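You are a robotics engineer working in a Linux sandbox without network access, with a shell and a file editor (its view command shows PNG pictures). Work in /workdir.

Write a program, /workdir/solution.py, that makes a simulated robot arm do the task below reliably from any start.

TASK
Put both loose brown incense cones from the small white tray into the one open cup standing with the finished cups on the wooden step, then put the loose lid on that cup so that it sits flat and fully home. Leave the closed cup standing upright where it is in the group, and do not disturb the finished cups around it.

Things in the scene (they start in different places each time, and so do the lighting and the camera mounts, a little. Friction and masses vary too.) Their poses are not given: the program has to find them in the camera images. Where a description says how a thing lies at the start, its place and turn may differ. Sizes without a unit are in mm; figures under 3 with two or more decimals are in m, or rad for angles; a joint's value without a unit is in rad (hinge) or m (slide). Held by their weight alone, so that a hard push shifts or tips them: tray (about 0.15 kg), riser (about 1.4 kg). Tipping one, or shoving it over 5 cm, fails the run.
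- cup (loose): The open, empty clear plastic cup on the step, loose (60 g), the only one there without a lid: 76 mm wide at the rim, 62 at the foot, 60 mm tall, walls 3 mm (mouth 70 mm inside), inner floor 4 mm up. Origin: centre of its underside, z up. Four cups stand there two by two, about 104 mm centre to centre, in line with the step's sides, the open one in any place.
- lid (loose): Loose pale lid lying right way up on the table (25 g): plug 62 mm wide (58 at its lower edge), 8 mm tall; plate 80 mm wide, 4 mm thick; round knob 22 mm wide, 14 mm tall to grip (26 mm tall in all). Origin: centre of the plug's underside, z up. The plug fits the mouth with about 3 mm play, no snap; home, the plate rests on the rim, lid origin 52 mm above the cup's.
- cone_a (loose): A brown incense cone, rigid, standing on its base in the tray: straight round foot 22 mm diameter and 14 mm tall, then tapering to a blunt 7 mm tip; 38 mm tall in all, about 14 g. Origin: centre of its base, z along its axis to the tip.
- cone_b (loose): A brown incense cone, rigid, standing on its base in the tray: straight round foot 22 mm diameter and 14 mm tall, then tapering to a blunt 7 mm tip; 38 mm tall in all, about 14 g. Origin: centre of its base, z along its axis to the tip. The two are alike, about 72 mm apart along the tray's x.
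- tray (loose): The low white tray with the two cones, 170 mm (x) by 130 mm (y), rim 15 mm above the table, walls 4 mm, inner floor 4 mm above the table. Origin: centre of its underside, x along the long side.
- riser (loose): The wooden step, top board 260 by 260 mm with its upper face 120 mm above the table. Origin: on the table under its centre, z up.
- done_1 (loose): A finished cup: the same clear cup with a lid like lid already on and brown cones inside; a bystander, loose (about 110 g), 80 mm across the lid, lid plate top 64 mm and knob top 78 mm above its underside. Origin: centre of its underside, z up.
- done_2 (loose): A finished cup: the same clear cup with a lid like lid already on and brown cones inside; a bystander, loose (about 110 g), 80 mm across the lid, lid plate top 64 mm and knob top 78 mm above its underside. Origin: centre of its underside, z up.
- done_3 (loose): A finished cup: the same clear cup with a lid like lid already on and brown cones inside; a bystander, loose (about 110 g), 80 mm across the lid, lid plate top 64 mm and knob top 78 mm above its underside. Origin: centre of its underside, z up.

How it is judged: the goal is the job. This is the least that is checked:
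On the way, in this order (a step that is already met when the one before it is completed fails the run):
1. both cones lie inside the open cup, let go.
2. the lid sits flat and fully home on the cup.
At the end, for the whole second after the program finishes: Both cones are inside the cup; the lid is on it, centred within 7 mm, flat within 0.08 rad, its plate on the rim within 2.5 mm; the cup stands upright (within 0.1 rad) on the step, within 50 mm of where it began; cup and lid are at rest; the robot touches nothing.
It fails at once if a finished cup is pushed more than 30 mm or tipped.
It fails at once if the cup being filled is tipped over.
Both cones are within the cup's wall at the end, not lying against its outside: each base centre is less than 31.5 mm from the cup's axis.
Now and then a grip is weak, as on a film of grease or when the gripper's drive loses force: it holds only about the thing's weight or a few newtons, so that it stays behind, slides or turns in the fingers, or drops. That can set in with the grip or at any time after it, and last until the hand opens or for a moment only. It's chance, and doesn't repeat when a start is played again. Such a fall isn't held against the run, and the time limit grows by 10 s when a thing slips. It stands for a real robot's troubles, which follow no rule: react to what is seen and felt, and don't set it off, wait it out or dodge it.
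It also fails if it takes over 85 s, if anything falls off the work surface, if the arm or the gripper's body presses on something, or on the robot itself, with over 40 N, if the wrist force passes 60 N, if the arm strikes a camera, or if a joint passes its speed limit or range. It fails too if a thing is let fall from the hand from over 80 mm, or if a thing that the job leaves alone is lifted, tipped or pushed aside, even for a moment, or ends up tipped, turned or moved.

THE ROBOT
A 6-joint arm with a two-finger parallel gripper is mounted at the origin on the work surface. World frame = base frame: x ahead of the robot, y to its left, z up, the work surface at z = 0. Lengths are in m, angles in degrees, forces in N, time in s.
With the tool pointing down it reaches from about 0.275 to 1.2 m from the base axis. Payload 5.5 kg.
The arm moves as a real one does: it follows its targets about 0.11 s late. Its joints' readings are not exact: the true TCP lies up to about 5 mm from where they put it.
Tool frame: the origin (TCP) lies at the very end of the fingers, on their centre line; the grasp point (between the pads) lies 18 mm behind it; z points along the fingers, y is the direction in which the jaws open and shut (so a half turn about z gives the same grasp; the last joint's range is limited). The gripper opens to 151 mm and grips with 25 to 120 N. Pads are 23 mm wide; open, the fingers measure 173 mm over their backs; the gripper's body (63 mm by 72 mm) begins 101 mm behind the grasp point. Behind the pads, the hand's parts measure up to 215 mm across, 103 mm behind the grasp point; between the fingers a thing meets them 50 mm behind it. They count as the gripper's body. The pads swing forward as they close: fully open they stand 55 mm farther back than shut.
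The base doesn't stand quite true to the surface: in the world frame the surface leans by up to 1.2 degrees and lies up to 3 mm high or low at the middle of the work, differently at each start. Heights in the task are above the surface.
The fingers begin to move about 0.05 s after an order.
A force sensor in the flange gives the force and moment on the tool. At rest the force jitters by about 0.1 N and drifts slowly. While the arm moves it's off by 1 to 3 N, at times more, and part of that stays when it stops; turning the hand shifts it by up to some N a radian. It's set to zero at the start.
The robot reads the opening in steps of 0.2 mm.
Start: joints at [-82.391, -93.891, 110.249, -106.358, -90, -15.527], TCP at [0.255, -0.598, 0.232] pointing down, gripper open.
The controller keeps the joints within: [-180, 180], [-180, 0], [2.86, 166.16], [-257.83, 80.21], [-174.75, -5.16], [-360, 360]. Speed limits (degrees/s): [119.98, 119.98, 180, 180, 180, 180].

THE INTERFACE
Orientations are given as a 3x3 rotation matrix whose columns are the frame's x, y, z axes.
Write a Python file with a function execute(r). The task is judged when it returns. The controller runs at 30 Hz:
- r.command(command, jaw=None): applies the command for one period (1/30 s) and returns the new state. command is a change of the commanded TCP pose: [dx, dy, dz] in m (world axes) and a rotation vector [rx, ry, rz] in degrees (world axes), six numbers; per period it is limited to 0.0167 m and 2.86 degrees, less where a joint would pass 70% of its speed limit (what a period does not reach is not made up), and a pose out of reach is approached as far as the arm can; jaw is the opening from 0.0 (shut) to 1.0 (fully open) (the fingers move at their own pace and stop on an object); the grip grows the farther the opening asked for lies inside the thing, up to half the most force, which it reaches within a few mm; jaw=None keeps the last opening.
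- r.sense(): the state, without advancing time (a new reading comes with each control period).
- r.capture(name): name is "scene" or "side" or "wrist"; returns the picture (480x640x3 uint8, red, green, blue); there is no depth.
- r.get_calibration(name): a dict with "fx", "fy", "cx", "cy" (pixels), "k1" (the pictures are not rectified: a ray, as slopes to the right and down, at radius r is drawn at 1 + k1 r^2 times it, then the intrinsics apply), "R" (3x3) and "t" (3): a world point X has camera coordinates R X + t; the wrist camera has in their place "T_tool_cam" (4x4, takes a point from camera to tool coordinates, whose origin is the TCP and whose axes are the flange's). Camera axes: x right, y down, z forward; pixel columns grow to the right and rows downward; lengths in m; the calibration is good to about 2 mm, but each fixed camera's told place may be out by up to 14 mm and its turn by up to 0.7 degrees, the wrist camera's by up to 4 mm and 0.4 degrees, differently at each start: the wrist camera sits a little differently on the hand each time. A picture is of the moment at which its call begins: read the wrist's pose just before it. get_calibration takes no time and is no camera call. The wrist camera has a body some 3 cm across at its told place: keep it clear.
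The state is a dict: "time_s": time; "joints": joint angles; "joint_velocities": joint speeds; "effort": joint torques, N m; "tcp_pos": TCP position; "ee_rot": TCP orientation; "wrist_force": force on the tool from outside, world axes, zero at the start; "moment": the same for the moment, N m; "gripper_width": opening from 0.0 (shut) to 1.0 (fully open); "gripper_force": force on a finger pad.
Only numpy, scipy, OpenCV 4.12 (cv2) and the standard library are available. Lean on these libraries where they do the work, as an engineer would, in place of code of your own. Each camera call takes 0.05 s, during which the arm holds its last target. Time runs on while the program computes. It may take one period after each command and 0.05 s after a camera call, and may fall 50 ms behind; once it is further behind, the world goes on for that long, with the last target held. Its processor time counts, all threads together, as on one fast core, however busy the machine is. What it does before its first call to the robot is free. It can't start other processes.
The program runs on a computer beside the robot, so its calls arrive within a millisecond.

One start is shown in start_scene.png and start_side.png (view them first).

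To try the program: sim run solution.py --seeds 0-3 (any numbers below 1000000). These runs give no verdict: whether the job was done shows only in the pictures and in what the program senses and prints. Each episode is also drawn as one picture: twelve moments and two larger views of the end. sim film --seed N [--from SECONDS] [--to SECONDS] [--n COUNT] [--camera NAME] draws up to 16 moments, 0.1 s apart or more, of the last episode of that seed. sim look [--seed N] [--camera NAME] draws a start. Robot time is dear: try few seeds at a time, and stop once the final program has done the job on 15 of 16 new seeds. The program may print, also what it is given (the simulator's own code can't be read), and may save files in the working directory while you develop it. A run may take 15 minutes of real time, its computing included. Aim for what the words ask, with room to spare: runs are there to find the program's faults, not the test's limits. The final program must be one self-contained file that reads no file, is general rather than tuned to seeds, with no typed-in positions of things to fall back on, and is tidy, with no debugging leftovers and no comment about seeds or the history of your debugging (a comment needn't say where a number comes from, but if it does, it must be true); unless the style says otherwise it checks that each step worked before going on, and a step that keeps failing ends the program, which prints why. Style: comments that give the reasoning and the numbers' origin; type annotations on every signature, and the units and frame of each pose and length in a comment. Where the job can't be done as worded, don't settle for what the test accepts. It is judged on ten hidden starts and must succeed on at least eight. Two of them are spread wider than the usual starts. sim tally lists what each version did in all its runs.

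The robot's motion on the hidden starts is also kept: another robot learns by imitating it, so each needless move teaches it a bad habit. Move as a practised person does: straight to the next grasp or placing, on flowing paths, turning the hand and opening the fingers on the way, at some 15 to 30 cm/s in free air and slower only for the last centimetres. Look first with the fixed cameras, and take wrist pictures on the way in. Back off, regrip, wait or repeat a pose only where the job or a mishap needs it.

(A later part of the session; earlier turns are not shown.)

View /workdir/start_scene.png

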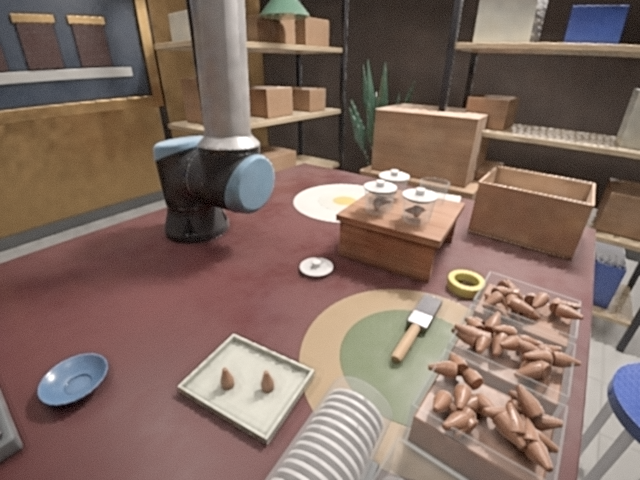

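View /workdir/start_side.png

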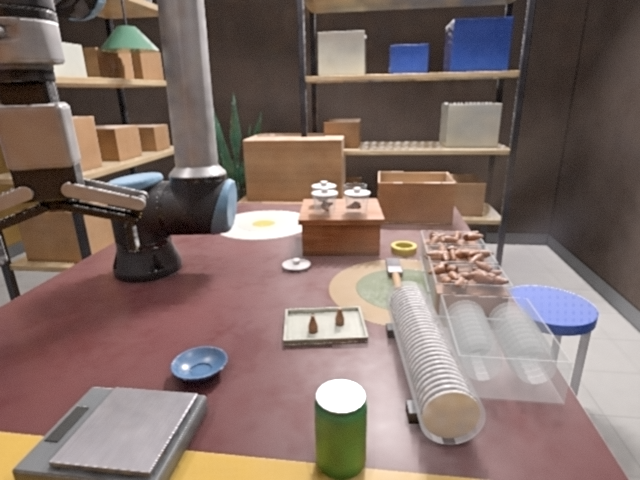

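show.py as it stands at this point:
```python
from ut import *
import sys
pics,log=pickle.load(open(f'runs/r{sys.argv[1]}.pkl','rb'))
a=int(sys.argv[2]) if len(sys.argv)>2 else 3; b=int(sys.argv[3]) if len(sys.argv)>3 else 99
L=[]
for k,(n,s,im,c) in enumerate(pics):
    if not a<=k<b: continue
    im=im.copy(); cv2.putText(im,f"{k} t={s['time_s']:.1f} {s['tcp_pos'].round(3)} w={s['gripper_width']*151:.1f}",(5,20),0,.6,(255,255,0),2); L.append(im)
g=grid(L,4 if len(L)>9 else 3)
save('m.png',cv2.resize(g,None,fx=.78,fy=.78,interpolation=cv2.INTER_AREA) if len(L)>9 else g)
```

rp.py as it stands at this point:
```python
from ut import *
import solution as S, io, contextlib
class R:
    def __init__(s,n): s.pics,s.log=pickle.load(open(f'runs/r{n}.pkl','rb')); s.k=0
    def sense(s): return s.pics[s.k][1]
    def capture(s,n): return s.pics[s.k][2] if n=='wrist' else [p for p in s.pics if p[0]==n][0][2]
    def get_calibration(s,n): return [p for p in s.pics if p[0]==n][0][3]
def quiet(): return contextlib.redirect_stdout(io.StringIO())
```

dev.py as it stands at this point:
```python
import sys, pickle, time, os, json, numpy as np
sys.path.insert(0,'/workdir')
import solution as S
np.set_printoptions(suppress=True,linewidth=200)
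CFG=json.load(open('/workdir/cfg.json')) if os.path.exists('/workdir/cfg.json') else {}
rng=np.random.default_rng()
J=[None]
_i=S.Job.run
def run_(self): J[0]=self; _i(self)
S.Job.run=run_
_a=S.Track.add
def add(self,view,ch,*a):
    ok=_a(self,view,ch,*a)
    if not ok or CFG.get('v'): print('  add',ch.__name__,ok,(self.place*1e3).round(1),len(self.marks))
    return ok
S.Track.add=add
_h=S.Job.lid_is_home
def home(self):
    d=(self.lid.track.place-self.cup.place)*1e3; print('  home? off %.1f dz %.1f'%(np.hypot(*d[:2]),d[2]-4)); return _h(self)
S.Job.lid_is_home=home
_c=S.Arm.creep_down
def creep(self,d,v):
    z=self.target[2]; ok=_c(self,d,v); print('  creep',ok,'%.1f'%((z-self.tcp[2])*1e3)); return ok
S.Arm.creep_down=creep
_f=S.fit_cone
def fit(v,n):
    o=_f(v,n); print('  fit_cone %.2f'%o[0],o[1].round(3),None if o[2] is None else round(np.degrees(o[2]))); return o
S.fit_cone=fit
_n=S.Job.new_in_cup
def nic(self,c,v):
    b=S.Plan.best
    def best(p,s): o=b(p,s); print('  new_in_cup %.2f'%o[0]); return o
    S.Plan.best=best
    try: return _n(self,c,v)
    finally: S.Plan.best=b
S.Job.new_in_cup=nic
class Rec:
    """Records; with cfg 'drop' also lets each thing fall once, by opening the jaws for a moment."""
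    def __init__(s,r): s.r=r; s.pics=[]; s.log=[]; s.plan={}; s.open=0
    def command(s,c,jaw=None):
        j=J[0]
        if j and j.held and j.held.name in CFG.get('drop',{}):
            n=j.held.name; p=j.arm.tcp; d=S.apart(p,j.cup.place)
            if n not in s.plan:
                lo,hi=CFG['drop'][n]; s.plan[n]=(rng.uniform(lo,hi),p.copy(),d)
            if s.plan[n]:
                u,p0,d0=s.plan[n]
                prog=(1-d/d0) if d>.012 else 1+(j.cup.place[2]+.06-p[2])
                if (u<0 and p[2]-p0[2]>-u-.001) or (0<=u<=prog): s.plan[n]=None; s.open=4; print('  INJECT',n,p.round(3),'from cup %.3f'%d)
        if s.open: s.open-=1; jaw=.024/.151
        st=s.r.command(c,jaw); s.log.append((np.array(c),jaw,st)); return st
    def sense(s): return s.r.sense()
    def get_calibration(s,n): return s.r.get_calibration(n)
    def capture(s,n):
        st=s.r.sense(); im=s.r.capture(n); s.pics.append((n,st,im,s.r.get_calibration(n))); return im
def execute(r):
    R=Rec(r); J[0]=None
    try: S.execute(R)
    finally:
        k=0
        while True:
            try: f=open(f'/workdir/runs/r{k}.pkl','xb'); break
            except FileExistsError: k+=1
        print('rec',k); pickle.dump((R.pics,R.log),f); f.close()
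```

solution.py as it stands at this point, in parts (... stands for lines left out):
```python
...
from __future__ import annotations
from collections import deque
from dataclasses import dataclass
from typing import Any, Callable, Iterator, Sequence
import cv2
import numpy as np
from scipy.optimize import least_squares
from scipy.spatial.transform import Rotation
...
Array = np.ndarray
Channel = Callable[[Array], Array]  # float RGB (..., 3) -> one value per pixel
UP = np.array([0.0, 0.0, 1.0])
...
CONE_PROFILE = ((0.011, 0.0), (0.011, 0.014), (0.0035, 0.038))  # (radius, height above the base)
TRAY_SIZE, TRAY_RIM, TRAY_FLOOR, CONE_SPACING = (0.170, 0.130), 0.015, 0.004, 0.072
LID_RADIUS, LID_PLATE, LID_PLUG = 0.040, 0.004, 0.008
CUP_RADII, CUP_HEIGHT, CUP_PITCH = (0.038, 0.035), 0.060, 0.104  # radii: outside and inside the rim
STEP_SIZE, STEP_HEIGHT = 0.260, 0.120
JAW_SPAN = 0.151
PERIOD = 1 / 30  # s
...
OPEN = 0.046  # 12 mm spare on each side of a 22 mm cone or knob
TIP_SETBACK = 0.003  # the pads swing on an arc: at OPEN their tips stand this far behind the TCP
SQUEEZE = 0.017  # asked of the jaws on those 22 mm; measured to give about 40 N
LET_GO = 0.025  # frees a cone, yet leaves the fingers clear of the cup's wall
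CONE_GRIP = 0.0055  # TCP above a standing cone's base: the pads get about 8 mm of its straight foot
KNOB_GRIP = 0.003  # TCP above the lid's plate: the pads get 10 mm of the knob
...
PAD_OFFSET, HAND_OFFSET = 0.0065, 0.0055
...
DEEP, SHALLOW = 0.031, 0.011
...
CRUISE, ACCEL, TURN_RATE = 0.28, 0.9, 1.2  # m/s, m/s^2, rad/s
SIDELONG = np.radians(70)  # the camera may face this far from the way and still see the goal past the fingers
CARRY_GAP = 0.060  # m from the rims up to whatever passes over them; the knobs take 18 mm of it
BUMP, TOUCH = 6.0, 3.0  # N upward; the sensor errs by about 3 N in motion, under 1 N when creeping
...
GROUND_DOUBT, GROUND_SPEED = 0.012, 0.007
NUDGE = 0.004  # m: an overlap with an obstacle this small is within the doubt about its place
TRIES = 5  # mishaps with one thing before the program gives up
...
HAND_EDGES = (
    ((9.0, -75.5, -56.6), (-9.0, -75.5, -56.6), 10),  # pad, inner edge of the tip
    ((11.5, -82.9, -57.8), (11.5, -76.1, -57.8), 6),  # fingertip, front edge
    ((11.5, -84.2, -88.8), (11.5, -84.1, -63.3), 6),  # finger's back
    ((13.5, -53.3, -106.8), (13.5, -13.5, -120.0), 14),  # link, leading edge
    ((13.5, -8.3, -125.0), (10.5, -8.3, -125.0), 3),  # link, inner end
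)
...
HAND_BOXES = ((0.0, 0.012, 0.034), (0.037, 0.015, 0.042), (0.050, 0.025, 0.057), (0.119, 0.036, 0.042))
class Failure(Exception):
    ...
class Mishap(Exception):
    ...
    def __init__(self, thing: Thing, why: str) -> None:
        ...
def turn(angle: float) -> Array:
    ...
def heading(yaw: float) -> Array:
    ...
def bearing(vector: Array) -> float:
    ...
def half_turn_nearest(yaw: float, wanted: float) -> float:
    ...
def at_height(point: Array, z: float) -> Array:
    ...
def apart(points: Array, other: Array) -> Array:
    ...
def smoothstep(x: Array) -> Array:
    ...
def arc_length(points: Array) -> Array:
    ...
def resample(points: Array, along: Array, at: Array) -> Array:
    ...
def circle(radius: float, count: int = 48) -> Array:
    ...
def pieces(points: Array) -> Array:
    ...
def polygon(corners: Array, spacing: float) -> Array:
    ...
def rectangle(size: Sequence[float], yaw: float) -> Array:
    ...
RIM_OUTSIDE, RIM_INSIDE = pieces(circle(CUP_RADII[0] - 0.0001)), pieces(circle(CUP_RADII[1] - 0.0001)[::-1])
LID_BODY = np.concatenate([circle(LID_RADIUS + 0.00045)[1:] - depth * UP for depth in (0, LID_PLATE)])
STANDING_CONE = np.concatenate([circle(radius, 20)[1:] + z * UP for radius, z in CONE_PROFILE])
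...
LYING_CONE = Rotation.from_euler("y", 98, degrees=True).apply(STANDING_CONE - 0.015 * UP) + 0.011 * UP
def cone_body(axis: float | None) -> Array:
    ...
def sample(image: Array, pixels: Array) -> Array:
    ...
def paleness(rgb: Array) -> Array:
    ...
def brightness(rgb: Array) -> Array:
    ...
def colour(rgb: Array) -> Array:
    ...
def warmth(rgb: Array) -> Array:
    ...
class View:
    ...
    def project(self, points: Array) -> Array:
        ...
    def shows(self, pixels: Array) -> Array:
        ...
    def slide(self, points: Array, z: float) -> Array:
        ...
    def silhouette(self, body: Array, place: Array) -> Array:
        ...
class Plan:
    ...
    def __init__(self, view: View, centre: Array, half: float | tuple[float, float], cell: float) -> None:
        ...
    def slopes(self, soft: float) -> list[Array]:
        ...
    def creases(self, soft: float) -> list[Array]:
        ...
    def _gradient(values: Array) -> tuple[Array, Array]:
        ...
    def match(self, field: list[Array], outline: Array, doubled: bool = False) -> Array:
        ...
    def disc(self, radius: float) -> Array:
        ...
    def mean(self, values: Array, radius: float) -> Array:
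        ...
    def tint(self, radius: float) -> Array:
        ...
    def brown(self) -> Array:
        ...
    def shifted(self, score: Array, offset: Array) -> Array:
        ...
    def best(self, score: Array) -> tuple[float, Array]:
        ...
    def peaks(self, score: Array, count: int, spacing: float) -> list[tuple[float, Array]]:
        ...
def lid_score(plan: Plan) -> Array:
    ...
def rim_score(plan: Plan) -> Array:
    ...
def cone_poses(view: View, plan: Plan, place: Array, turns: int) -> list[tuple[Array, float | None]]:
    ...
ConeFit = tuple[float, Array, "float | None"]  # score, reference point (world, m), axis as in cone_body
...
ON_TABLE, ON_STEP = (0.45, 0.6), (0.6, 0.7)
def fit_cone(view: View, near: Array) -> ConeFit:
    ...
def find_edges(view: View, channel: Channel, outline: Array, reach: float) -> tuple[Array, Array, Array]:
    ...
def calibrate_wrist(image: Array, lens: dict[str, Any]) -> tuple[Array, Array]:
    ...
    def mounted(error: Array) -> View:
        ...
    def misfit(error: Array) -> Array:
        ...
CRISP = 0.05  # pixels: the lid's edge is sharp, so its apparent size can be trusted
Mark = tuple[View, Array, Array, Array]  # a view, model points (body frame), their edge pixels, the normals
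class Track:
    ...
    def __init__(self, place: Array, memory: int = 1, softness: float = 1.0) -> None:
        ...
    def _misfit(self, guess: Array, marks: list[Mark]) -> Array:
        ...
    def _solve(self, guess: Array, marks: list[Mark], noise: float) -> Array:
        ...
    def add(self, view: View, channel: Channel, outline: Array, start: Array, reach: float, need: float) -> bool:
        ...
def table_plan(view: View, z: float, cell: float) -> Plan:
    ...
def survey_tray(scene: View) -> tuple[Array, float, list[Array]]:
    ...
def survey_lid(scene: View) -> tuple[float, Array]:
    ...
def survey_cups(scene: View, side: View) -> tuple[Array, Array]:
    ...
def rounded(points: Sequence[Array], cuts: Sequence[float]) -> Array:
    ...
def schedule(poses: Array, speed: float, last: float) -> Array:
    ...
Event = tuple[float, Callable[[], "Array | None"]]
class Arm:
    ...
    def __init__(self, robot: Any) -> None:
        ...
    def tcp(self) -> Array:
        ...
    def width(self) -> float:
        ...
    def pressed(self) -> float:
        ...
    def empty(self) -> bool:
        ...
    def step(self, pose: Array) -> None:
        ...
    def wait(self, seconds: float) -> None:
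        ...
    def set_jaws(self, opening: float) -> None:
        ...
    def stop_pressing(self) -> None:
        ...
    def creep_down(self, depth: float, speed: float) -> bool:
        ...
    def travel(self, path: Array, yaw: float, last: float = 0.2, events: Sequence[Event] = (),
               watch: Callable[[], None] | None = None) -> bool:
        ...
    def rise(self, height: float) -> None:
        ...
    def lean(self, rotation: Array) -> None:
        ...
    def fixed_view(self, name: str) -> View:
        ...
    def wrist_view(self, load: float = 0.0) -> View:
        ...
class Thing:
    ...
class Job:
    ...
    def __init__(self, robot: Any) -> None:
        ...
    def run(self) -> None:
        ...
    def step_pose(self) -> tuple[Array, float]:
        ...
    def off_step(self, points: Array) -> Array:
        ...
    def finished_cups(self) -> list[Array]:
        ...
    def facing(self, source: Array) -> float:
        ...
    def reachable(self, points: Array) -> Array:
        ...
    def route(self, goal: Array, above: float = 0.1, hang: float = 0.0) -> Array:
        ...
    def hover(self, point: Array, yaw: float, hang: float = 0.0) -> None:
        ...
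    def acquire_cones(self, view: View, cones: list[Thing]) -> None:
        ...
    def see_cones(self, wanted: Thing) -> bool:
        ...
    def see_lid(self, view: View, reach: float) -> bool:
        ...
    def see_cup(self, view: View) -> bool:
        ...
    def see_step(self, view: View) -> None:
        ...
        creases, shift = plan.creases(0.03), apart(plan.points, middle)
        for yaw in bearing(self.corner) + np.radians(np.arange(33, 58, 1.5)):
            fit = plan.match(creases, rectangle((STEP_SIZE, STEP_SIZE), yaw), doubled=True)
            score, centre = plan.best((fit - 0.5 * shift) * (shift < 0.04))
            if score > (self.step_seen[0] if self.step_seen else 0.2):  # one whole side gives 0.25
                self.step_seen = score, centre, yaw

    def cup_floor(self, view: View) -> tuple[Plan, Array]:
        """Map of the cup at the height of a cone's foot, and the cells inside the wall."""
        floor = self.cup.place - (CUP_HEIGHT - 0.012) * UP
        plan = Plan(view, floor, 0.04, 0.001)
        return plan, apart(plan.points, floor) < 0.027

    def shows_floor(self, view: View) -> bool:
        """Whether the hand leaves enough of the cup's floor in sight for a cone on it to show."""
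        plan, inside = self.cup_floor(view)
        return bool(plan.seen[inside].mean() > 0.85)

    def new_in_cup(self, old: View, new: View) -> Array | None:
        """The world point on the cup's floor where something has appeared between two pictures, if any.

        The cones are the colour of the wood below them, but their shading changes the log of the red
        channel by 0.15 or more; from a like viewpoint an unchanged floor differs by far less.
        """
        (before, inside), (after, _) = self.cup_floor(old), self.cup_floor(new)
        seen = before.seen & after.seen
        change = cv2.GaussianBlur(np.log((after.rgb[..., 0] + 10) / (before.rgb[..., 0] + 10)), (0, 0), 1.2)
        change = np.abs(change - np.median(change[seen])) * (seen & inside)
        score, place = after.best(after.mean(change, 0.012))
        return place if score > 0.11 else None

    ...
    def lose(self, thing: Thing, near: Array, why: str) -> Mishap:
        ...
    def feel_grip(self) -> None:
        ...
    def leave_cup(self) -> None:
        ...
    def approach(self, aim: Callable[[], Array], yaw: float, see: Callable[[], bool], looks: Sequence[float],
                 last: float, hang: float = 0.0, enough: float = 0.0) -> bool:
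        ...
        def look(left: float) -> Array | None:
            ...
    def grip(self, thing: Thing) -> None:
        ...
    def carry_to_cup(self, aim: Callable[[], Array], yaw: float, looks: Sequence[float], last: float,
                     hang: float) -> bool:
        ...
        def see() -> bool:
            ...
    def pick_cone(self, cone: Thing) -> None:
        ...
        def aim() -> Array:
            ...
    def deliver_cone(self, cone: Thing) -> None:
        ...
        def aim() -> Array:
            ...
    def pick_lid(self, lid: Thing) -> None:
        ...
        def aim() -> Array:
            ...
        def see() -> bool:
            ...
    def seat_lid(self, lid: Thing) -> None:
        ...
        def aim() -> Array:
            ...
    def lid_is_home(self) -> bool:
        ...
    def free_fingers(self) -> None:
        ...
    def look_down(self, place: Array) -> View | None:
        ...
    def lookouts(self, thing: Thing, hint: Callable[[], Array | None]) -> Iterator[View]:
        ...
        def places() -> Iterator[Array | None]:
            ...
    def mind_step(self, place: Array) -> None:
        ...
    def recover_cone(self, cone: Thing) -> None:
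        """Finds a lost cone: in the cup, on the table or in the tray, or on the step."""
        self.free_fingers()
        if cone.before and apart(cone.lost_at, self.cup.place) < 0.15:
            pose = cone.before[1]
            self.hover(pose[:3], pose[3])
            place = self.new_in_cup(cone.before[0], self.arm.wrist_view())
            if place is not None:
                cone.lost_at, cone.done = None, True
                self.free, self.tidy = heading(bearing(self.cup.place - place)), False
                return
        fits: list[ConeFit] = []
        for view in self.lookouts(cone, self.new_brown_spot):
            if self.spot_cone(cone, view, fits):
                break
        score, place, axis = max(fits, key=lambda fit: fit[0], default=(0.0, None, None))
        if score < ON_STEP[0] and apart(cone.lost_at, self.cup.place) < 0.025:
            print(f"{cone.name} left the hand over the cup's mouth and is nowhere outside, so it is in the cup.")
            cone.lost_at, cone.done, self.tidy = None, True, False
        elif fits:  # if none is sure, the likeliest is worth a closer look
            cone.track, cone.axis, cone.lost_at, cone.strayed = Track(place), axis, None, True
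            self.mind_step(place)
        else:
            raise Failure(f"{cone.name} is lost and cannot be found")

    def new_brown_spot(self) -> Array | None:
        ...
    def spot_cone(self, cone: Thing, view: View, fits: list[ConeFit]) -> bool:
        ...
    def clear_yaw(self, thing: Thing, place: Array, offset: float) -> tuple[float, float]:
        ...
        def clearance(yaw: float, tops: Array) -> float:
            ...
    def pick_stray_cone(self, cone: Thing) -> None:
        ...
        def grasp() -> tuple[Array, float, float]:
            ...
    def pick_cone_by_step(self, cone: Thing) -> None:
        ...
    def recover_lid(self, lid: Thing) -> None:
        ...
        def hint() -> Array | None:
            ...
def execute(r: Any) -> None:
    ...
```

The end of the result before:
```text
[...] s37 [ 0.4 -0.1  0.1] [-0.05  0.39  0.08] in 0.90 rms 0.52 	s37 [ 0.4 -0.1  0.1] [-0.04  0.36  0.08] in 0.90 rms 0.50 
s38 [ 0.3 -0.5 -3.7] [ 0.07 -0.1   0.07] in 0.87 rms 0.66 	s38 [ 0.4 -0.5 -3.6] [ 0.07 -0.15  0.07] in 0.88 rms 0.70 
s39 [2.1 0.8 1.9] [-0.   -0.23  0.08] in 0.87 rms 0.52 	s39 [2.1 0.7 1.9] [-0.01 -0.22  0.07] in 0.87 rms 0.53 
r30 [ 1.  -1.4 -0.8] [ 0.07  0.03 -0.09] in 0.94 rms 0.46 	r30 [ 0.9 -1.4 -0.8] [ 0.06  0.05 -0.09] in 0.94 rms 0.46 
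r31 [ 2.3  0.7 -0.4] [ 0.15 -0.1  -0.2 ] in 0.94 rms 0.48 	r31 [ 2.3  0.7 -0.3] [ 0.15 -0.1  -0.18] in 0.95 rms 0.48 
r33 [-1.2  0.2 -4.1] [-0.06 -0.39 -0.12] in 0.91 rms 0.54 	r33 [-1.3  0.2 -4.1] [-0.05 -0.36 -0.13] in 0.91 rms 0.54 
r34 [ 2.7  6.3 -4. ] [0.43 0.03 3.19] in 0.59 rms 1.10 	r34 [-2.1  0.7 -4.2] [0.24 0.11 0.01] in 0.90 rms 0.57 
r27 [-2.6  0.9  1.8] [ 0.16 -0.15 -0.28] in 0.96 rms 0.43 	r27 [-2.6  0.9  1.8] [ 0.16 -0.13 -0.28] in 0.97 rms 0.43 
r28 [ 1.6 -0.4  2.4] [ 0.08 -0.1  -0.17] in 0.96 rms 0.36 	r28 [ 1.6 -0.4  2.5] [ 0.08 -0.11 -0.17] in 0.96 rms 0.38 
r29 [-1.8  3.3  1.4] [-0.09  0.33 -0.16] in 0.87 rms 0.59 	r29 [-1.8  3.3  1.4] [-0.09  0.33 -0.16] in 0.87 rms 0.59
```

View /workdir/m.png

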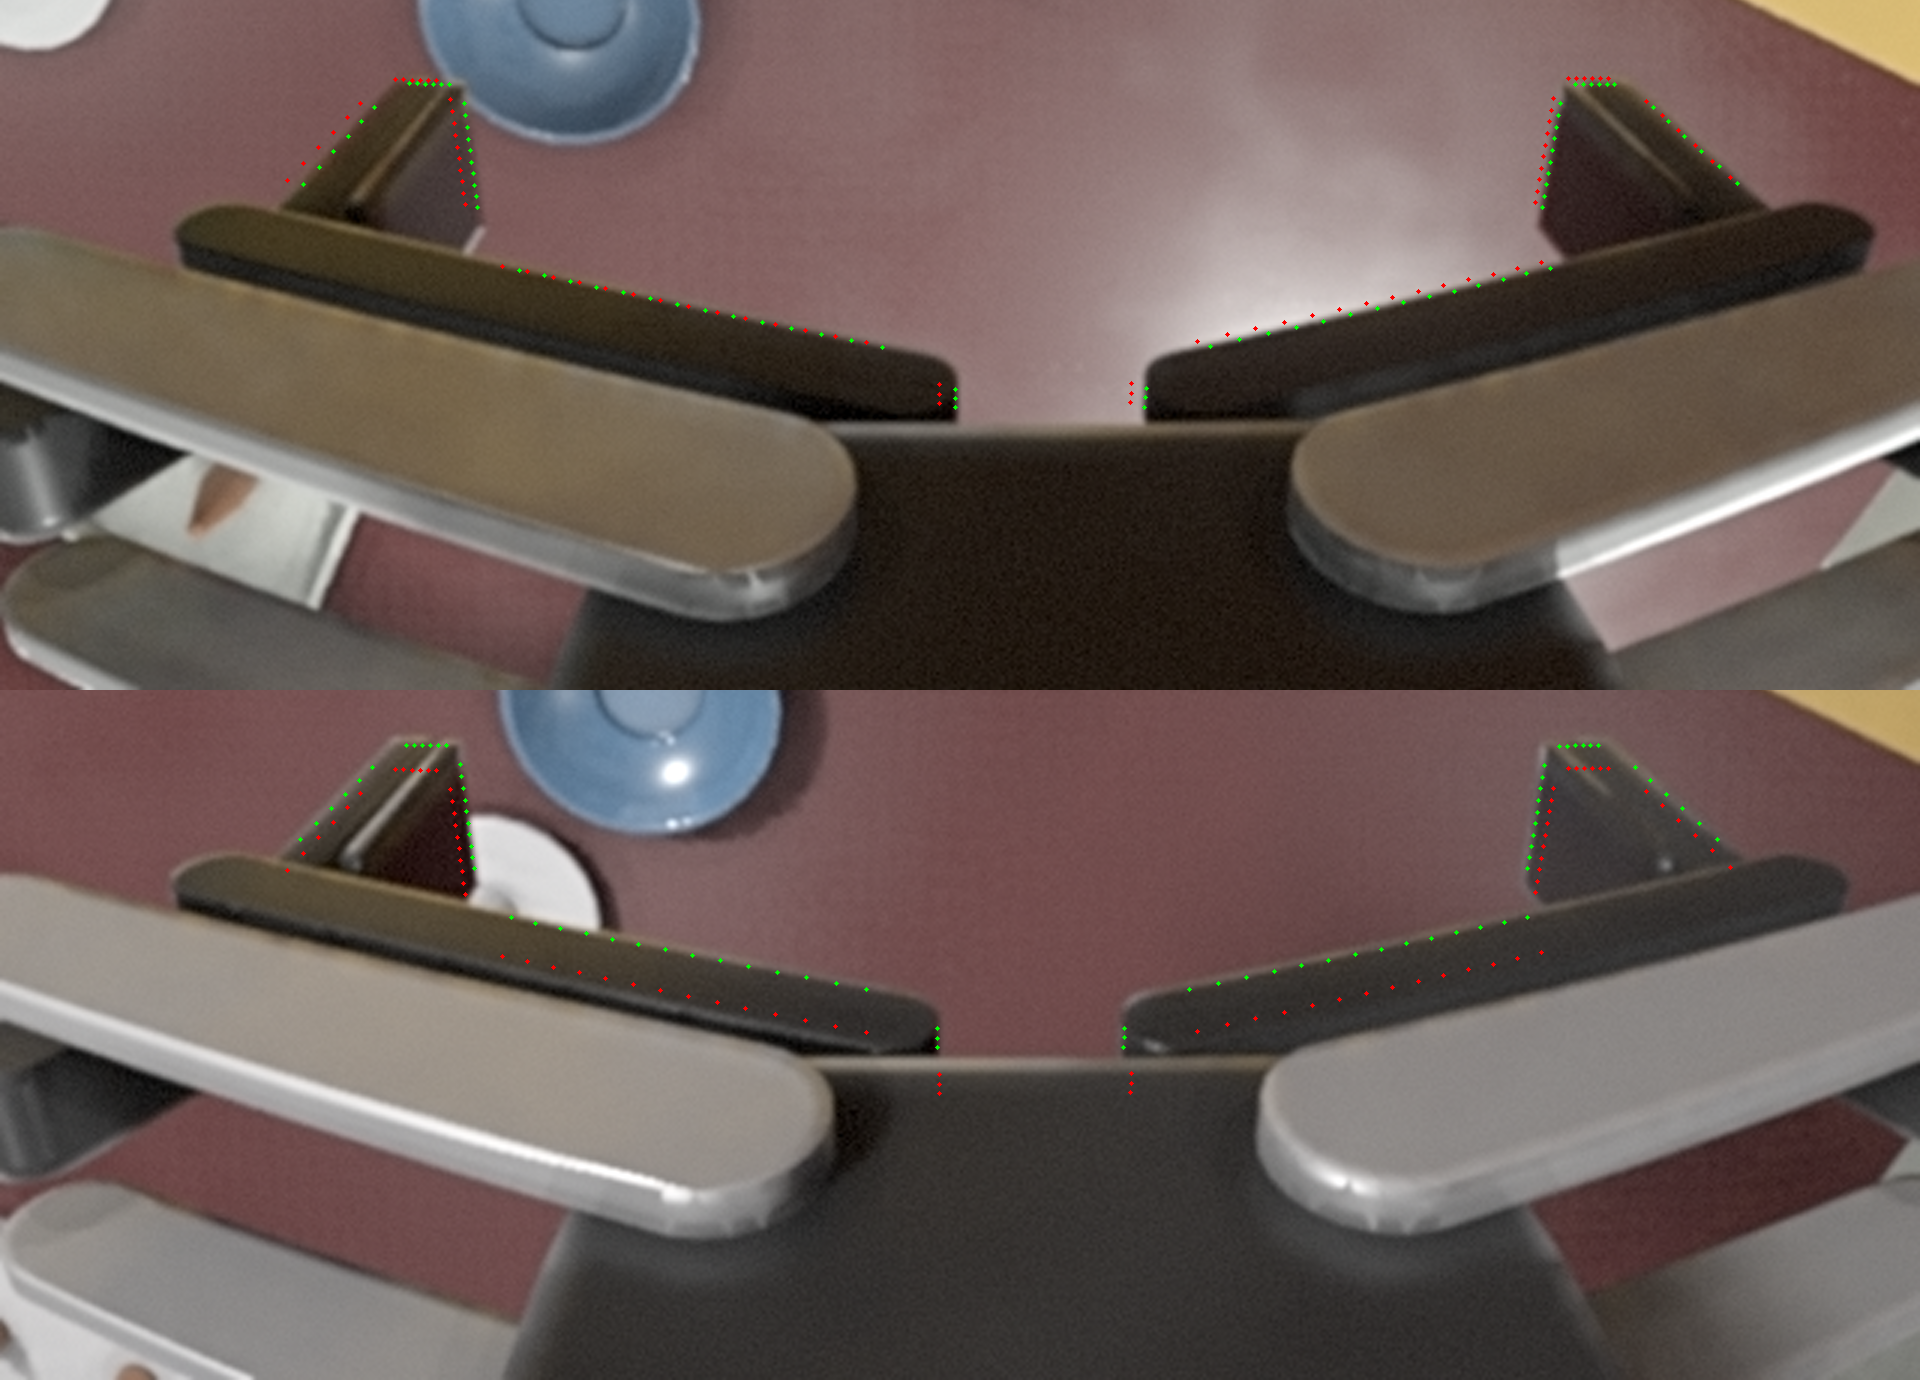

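```bash
cd /workdir && echo '{"drop":{"cone 2":[0.15,0.6],"lid":[0.1,0.4]}}' > cfg.json; (cat dev.py; echo "# drops") > dev_b.py; sim run dev_b.py --seeds 115,117 | grep -v fit_cone; sim tally | tail -1
```

```text
seed 115: ran (36.19 s, 0.34 s of it while the program computed)
  peaks (forces smoothed over 0.04 s; joint_speed as a share of its limit): {'wrist_N': 16.45, 'joint_speed': 0.49}
  printed:
      add warmth False [ 348. -301.    4.] 0
      add warmth False [ 348. -301.    4.] 0
      add warmth False [ 348. -301.    4.] 0
      new_in_cup 0.32
      INJECT cone 2 [ 0.388 -0.152  0.186] from cup 0.241
    10.6 s, cone 2: it slipped from the fingers
      creep True 19.1
      new_in_cup 0.28
      INJECT lid [ 0.556 -0.064  0.159] from cup 0.181
    27.1 s, lid: it slipped from the fingers
      home? off 169.2 dz -168.7
      creep True 3.3
      home? off 0.5 dz 0.4
    Done: both cones are in the cup and the lid is home.
    rec 36
seed 117: ran (26.47 s, 0.26 s of it while the program computed)
  peaks (forces smoothed over 0.04 s; joint_speed as a share of its limit): {'wrist_N': 10.55, 'joint_speed': 0.33}
  printed:
      new_in_cup 0.27
      INJECT cone 2 [0.555 0.151 0.253] from cup 0.134
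    11.7 s, cone 2: it slipped from the fingers
      new_in_cup 0.12
      INJECT lid [ 0.384 -0.277  0.117] from cup 0.592
    17.4 s, lid: it slipped from the fingers
      home? off 525.4 dz -172.7
      creep True 2.8
      home? off 0.7 dz -1.6
    Done: both cones are in the cup and the lid is home.
    rec 35
seed 115 drawn, picture: /workdir/pics/film_99_115.png
seed 117 drawn, picture: /workdir/pics/film_99_117.png
2 run
The program as it stands hasn't run.
```

```bash
cd /workdir && python show.py 35 7 19; sim tally | tail -3
```

View /workdir/m.png

```text
version 12, dev_b.py: 1 runs, on seeds 117; peak wrist force 10 N, highest fall 8 mm, largest shift of a thing to be left alone 7 mm
version 13, dev_b.py: 2 runs, on seeds 115,117; peak wrist force 16 N, highest fall 138 mm, largest shift of a thing to be left alone 0 mm
The program as it stands hasn't run.
```

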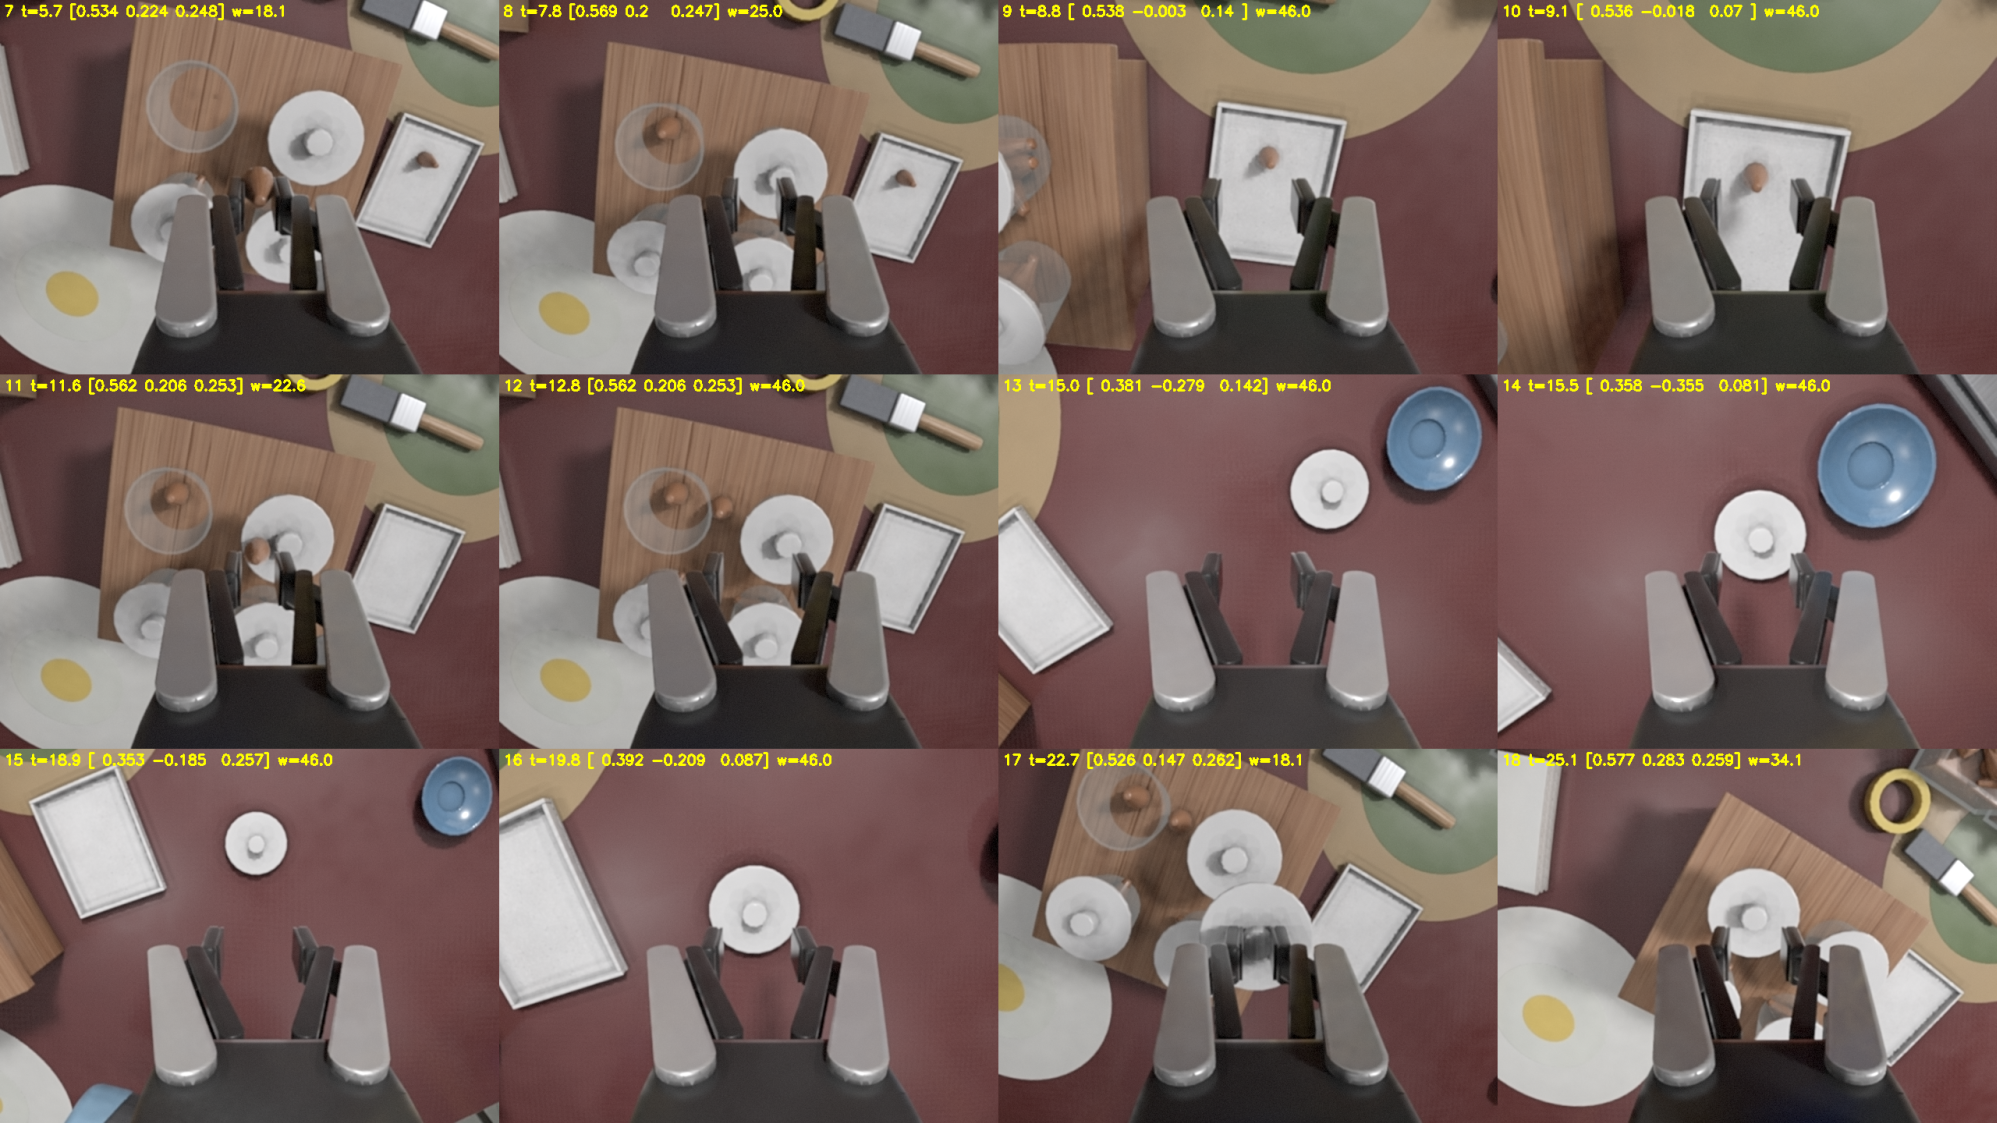

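```bash
cd /workdir && cat > t18.py <<'E'
from rp import *
def change(j,old,new,half):
    floor=j.cup.place-(S.CUP_HEIGHT-.012)*S.UP; b,a=S.Plan(old,floor,half,.001),S.Plan(new,floor,half,.001)
    seen=a.seen&b.seen
    for c in j.finished_cups(): seen&=(S.apart(new.slide(a.points,c[2]),c)>.047)
    ch=cv2.GaussianBlur(np.log((a.rgb[...,0]+10)/(b.rgb[...,0]+10)),(0,0),1.2); ch=np.abs(ch-np.median(ch[seen]))*seen
    d=S.apart(a.points,floor)
    return a,ch,a.best(a.mean(ch*(d<.027),.012)),a.best(a.mean(ch*(d>.031),.012))
L=[]
for n in range(9,37):
    r=R(n)
    with quiet(): j=S.Job(r)
    W=[k for k,p in enumerate(r.pics) if p[0]=='wrist' and k>5]
    for k in W:
        r.k=k; p=r.pics[k][1]
        if p['gripper_width']*151<24:
            try: j.see_cup(j.arm.wrist_view(.024))
            except Exception: pass
        elif j.cup.marks:
            for k0 in W:
                q=r.pics[k0][1]
                if k0<k and q['gripper_width']*151<24 and np.linalg.norm(q['tcp_pos']-p['tcp_pos'])<.002:
                    new=j.arm.wrist_view(); r.k=k0; old=j.arm.wrist_view(.024); r.k=k
                    a,ch,i,o=change(j,old,new,.07); fits=[]; j.cones[1].done=True
                    print(n,k0,k,'in %.2f out %.2f'%(i[0],o[0]),(o[1]-j.cup.place).round(3),j.spot_cone(j.cones[0],new,fits),fits)
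                    L.append(np.hstack([a.rgb.astype('u1'),np.dstack([(ch*400).clip(0,255).astype('u1')]*3)]))
save('m.png',cv2.resize(grid(L,2),None,fx=3,fy=3))
E
python t18.py
```

View /workdir/m.png

```text
16 6 7 in 0.00 out 0.11 [-0.057 -0.07  -0.048] True [(np.float32(0.7145851), array([0.5582, 0.0575, 0.002 ]), np.float64(1.832595714594046))]
17 9 11 in 0.00 out 0.01 [ 0.046  0.049 -0.048] False [(np.float32(0.52913404), array([0.6141, 0.1358, 0.002 ]), np.float64(3.141592653589793))]
18 13 15 in 0.46 out 0.02 [-0.02   0.031 -0.048] False []
18 18 19 in 0.07 out 0.09 [ 0.024 -0.027 -0.048] False []
19 12 13 in 0.23 out 0.04 [-0.027  0.033 -0.048] False []
20 13 14 in 0.32 out 0.08 [ 0.029  0.049 -0.048] False [(np.float32(0.46220422), array([0.5991, 0.1085, 0.002 ]), np.float64(3.141592653589793))]
21 13 14 in 0.35 out 0.02 [-0.012 -0.035 -0.048] False []
22 14 15 in 0.17 out 0.09 [ 0.057 -0.07  -0.048] False [(np.float32(0.48955327), array([ 0.7084, -0.0305,  0.002 ]), np.float64(4.974188368183839))]
27 6 7 in 0.01 out 0.02 [ 0.027 -0.052 -0.048] True [(np.float32(0.85713243), array([ 0.5836, -0.1132,  0.002 ]), None), (np.float32(0.8133829), array([ 0.5266, -0.1082,  0.002 ]), np.float64(4.974188368183839))]
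35 11 12 in 0.13 out 0.15 [-0.004 -0.042 -0.048] False [(np.float64(0.6270214319229126), array([0.5785, 0.2404, 0.1265]), None)]
```

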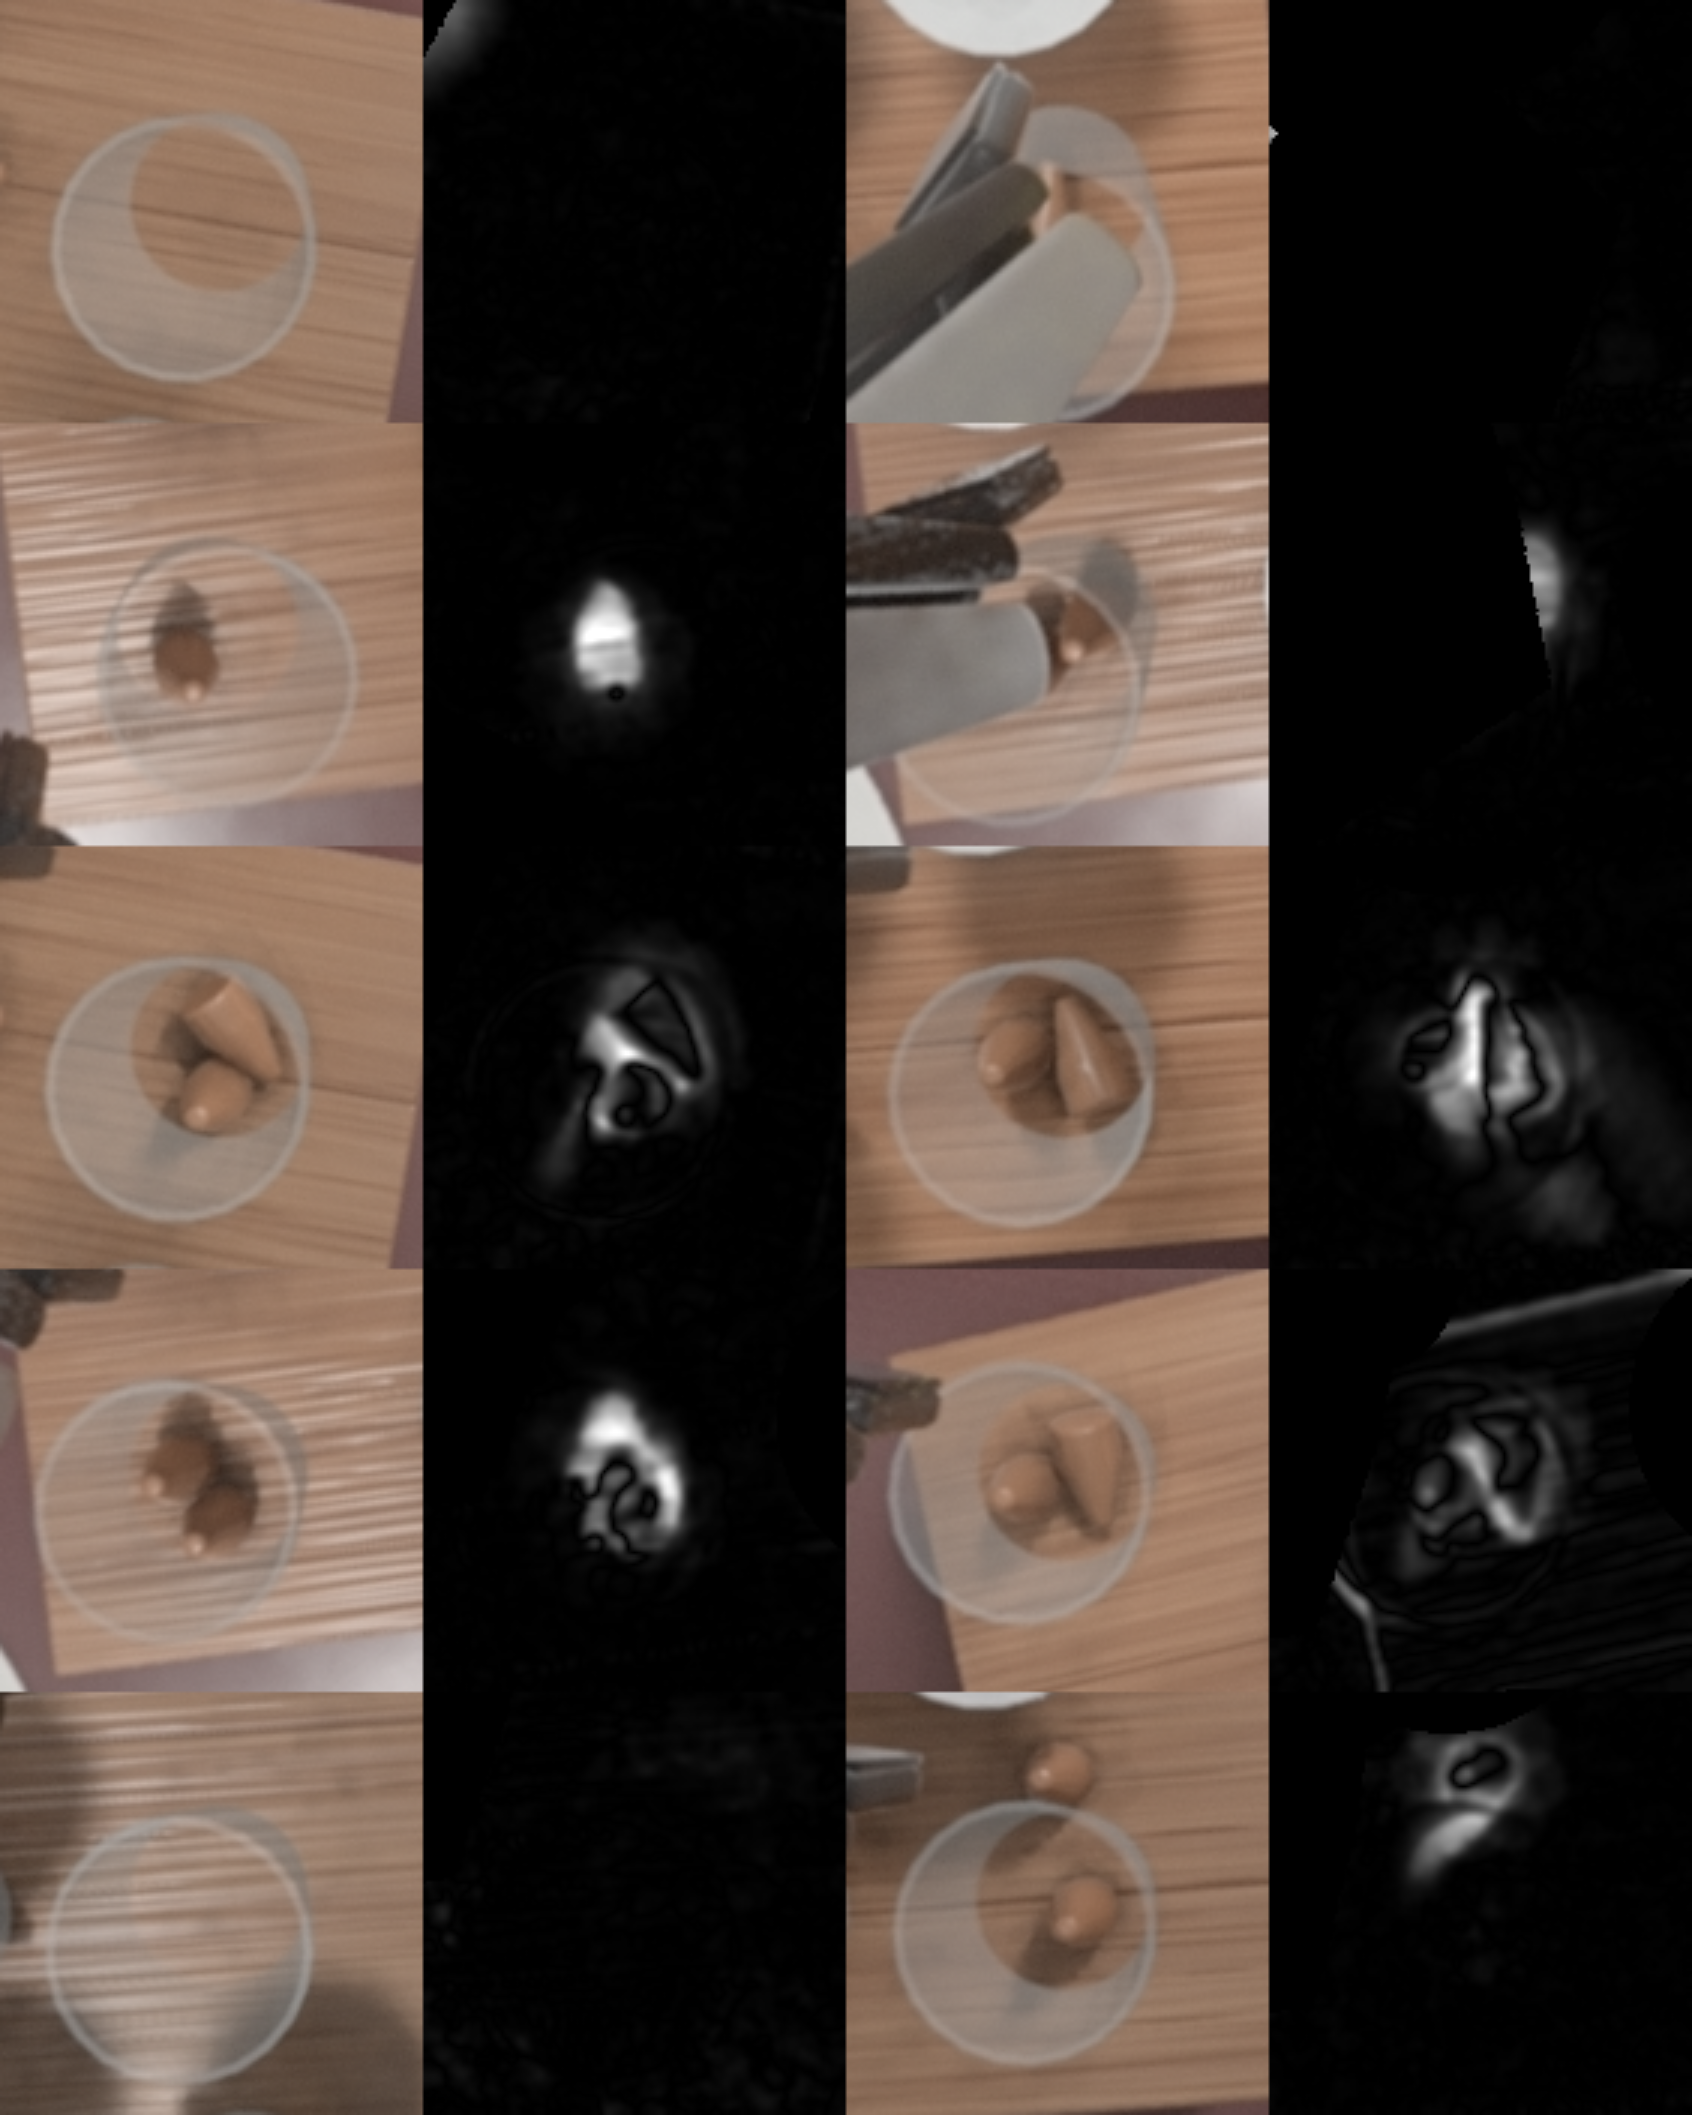

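```bash
cd /workdir && python - <<'E'
s=open('solution.py').read()
def rep(a,b):
    global s
    assert s.count(a)==1,a
    s=s.replace(a,b)
rep('''    def cup_floor(self, view: View) -> tuple[Plan, Array]:
        """Map of the cup at the height of a cone's foot, and the cells inside the wall."""
        floor = self.cup.place - (CUP_HEIGHT - 0.012) * UP
        plan = Plan(view, floor, 0.04, 0.001)
''','''    def cup_floor(self, view: View, half: float = 0.04) -> tuple[Plan, Array]:
        """Map of the cup at the height of a cone's foot, `half` m each way, and the cells inside the wall."""
        floor = self.cup.place - (CUP_HEIGHT - 0.012) * UP
        plan = Plan(view, floor, half, 0.001)
''')
rep('''    def new_in_cup(self, old: View, new: View) -> Array | None:''','''    def new_in_cup(self, old: View, new: View, dropped: bool = False) -> Array | None:''')
rep('''an unchanged floor differs by far less.
        """
        (before, inside), (after, _) = self.cup_floor(old), self.cup_floor(new)
''','''an unchanged floor differs by far less. A cone that
        was `dropped` may stand just outside and cast its shadow in, so the inside must have changed most.
        """
        (before, inside), (after, _) = (self.cup_floor(view, 0.06 if dropped else 0.04) for view in (old, new))
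''')
rep('''        change = np.abs(change - np.median(change[seen])) * (seen & inside)
        score, place = after.best(after.mean(change, 0.012))
        return place if score > 0.11 else None
''','''        change = np.abs(change - np.median(change[seen])) * seen
        score, place = after.best(after.mean(change * inside, 0.012))
        beside = after.mean(change * (apart(after.points, self.cup.place) > 0.031), 0.012).max() if dropped else 0.0
        return place if score > max(0.11, 1.3 * beside) else None
''')
rep("self.new_in_cup(cone.before[0], self.arm.wrist_view())","self.new_in_cup(cone.before[0], self.arm.wrist_view(), dropped=True)")
open('solution.py','w').write(s)
t=open('t18.py').read().replace("j.spot_cone(j.cones[0],new,fits),fits)","j.new_in_cup(old,new,True))"); open('t18.py','w').write(t)
t=open('dev.py').read().replace("def nic(self,c,v):","def nic(self,c,v,**k):").replace("_n(self,c,v)","_n(self,c,v,**k)"); open('dev.py','w').write(t)
E
python t18.py; awk 'length>120' solution.py; sed -n '/def new_in_cup/,/return place/p' solution.py
```

```text
16 6 7 in 0.00 out 0.11 [-0.057 -0.07  -0.048] None
17 9 11 in 0.00 out 0.01 [ 0.046  0.049 -0.048] None
18 13 15 in 0.46 out 0.02 [-0.02   0.031 -0.048] [0.5071 0.2724 0.1343]
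18 18 19 in 0.07 out 0.09 [ 0.024 -0.027 -0.048] None
19 12 13 in 0.23 out 0.04 [-0.027  0.033 -0.048] [0.5326 0.2767 0.131 ]
20 13 14 in 0.32 out 0.08 [ 0.029  0.049 -0.048] [0.5595 0.3343 0.1335]
21 13 14 in 0.35 out 0.02 [-0.012 -0.035 -0.048] [0.509  0.2559 0.1349]
22 14 15 in 0.17 out 0.09 [ 0.057 -0.07  -0.048] [0.526  0.2394 0.1364]
27 6 7 in 0.01 out 0.02 [ 0.027 -0.052 -0.048] None
35 11 12 in 0.13 out 0.15 [-0.004 -0.042 -0.048] None
    def new_in_cup(self, old: View, new: View, dropped: bool = False) -> Array | None:
        """The world point on the cup's floor where something has appeared between two pictures, if any.

        The cones are the colour of the wood below them, but their shading changes the log of the red
        channel by 0.15 or more; from a like viewpoint an unchanged floor differs by far less. A cone that
        was `dropped` may stand just outside and cast its shadow in, so the inside must have changed most.
        """
        (before, inside), (after, _) = (self.cup_floor(view, 0.06 if dropped else 0.04) for view in (old, new))
        seen = before.seen & after.seen
        change = cv2.GaussianBlur(np.log((after.rgb[..., 0] + 10) / (before.rgb[..., 0] + 10)), (0, 0), 1.2)
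        change = np.abs(change - np.median(change[seen])) * seen
        score, place = after.best(after.mean(change * inside, 0.012))
        beside = after.mean(change * (apart(after.points, self.cup.place) > 0.031), 0.012).max() if dropped else 0.0
        return place if score > max(0.11, 1.3 * beside) else None
```

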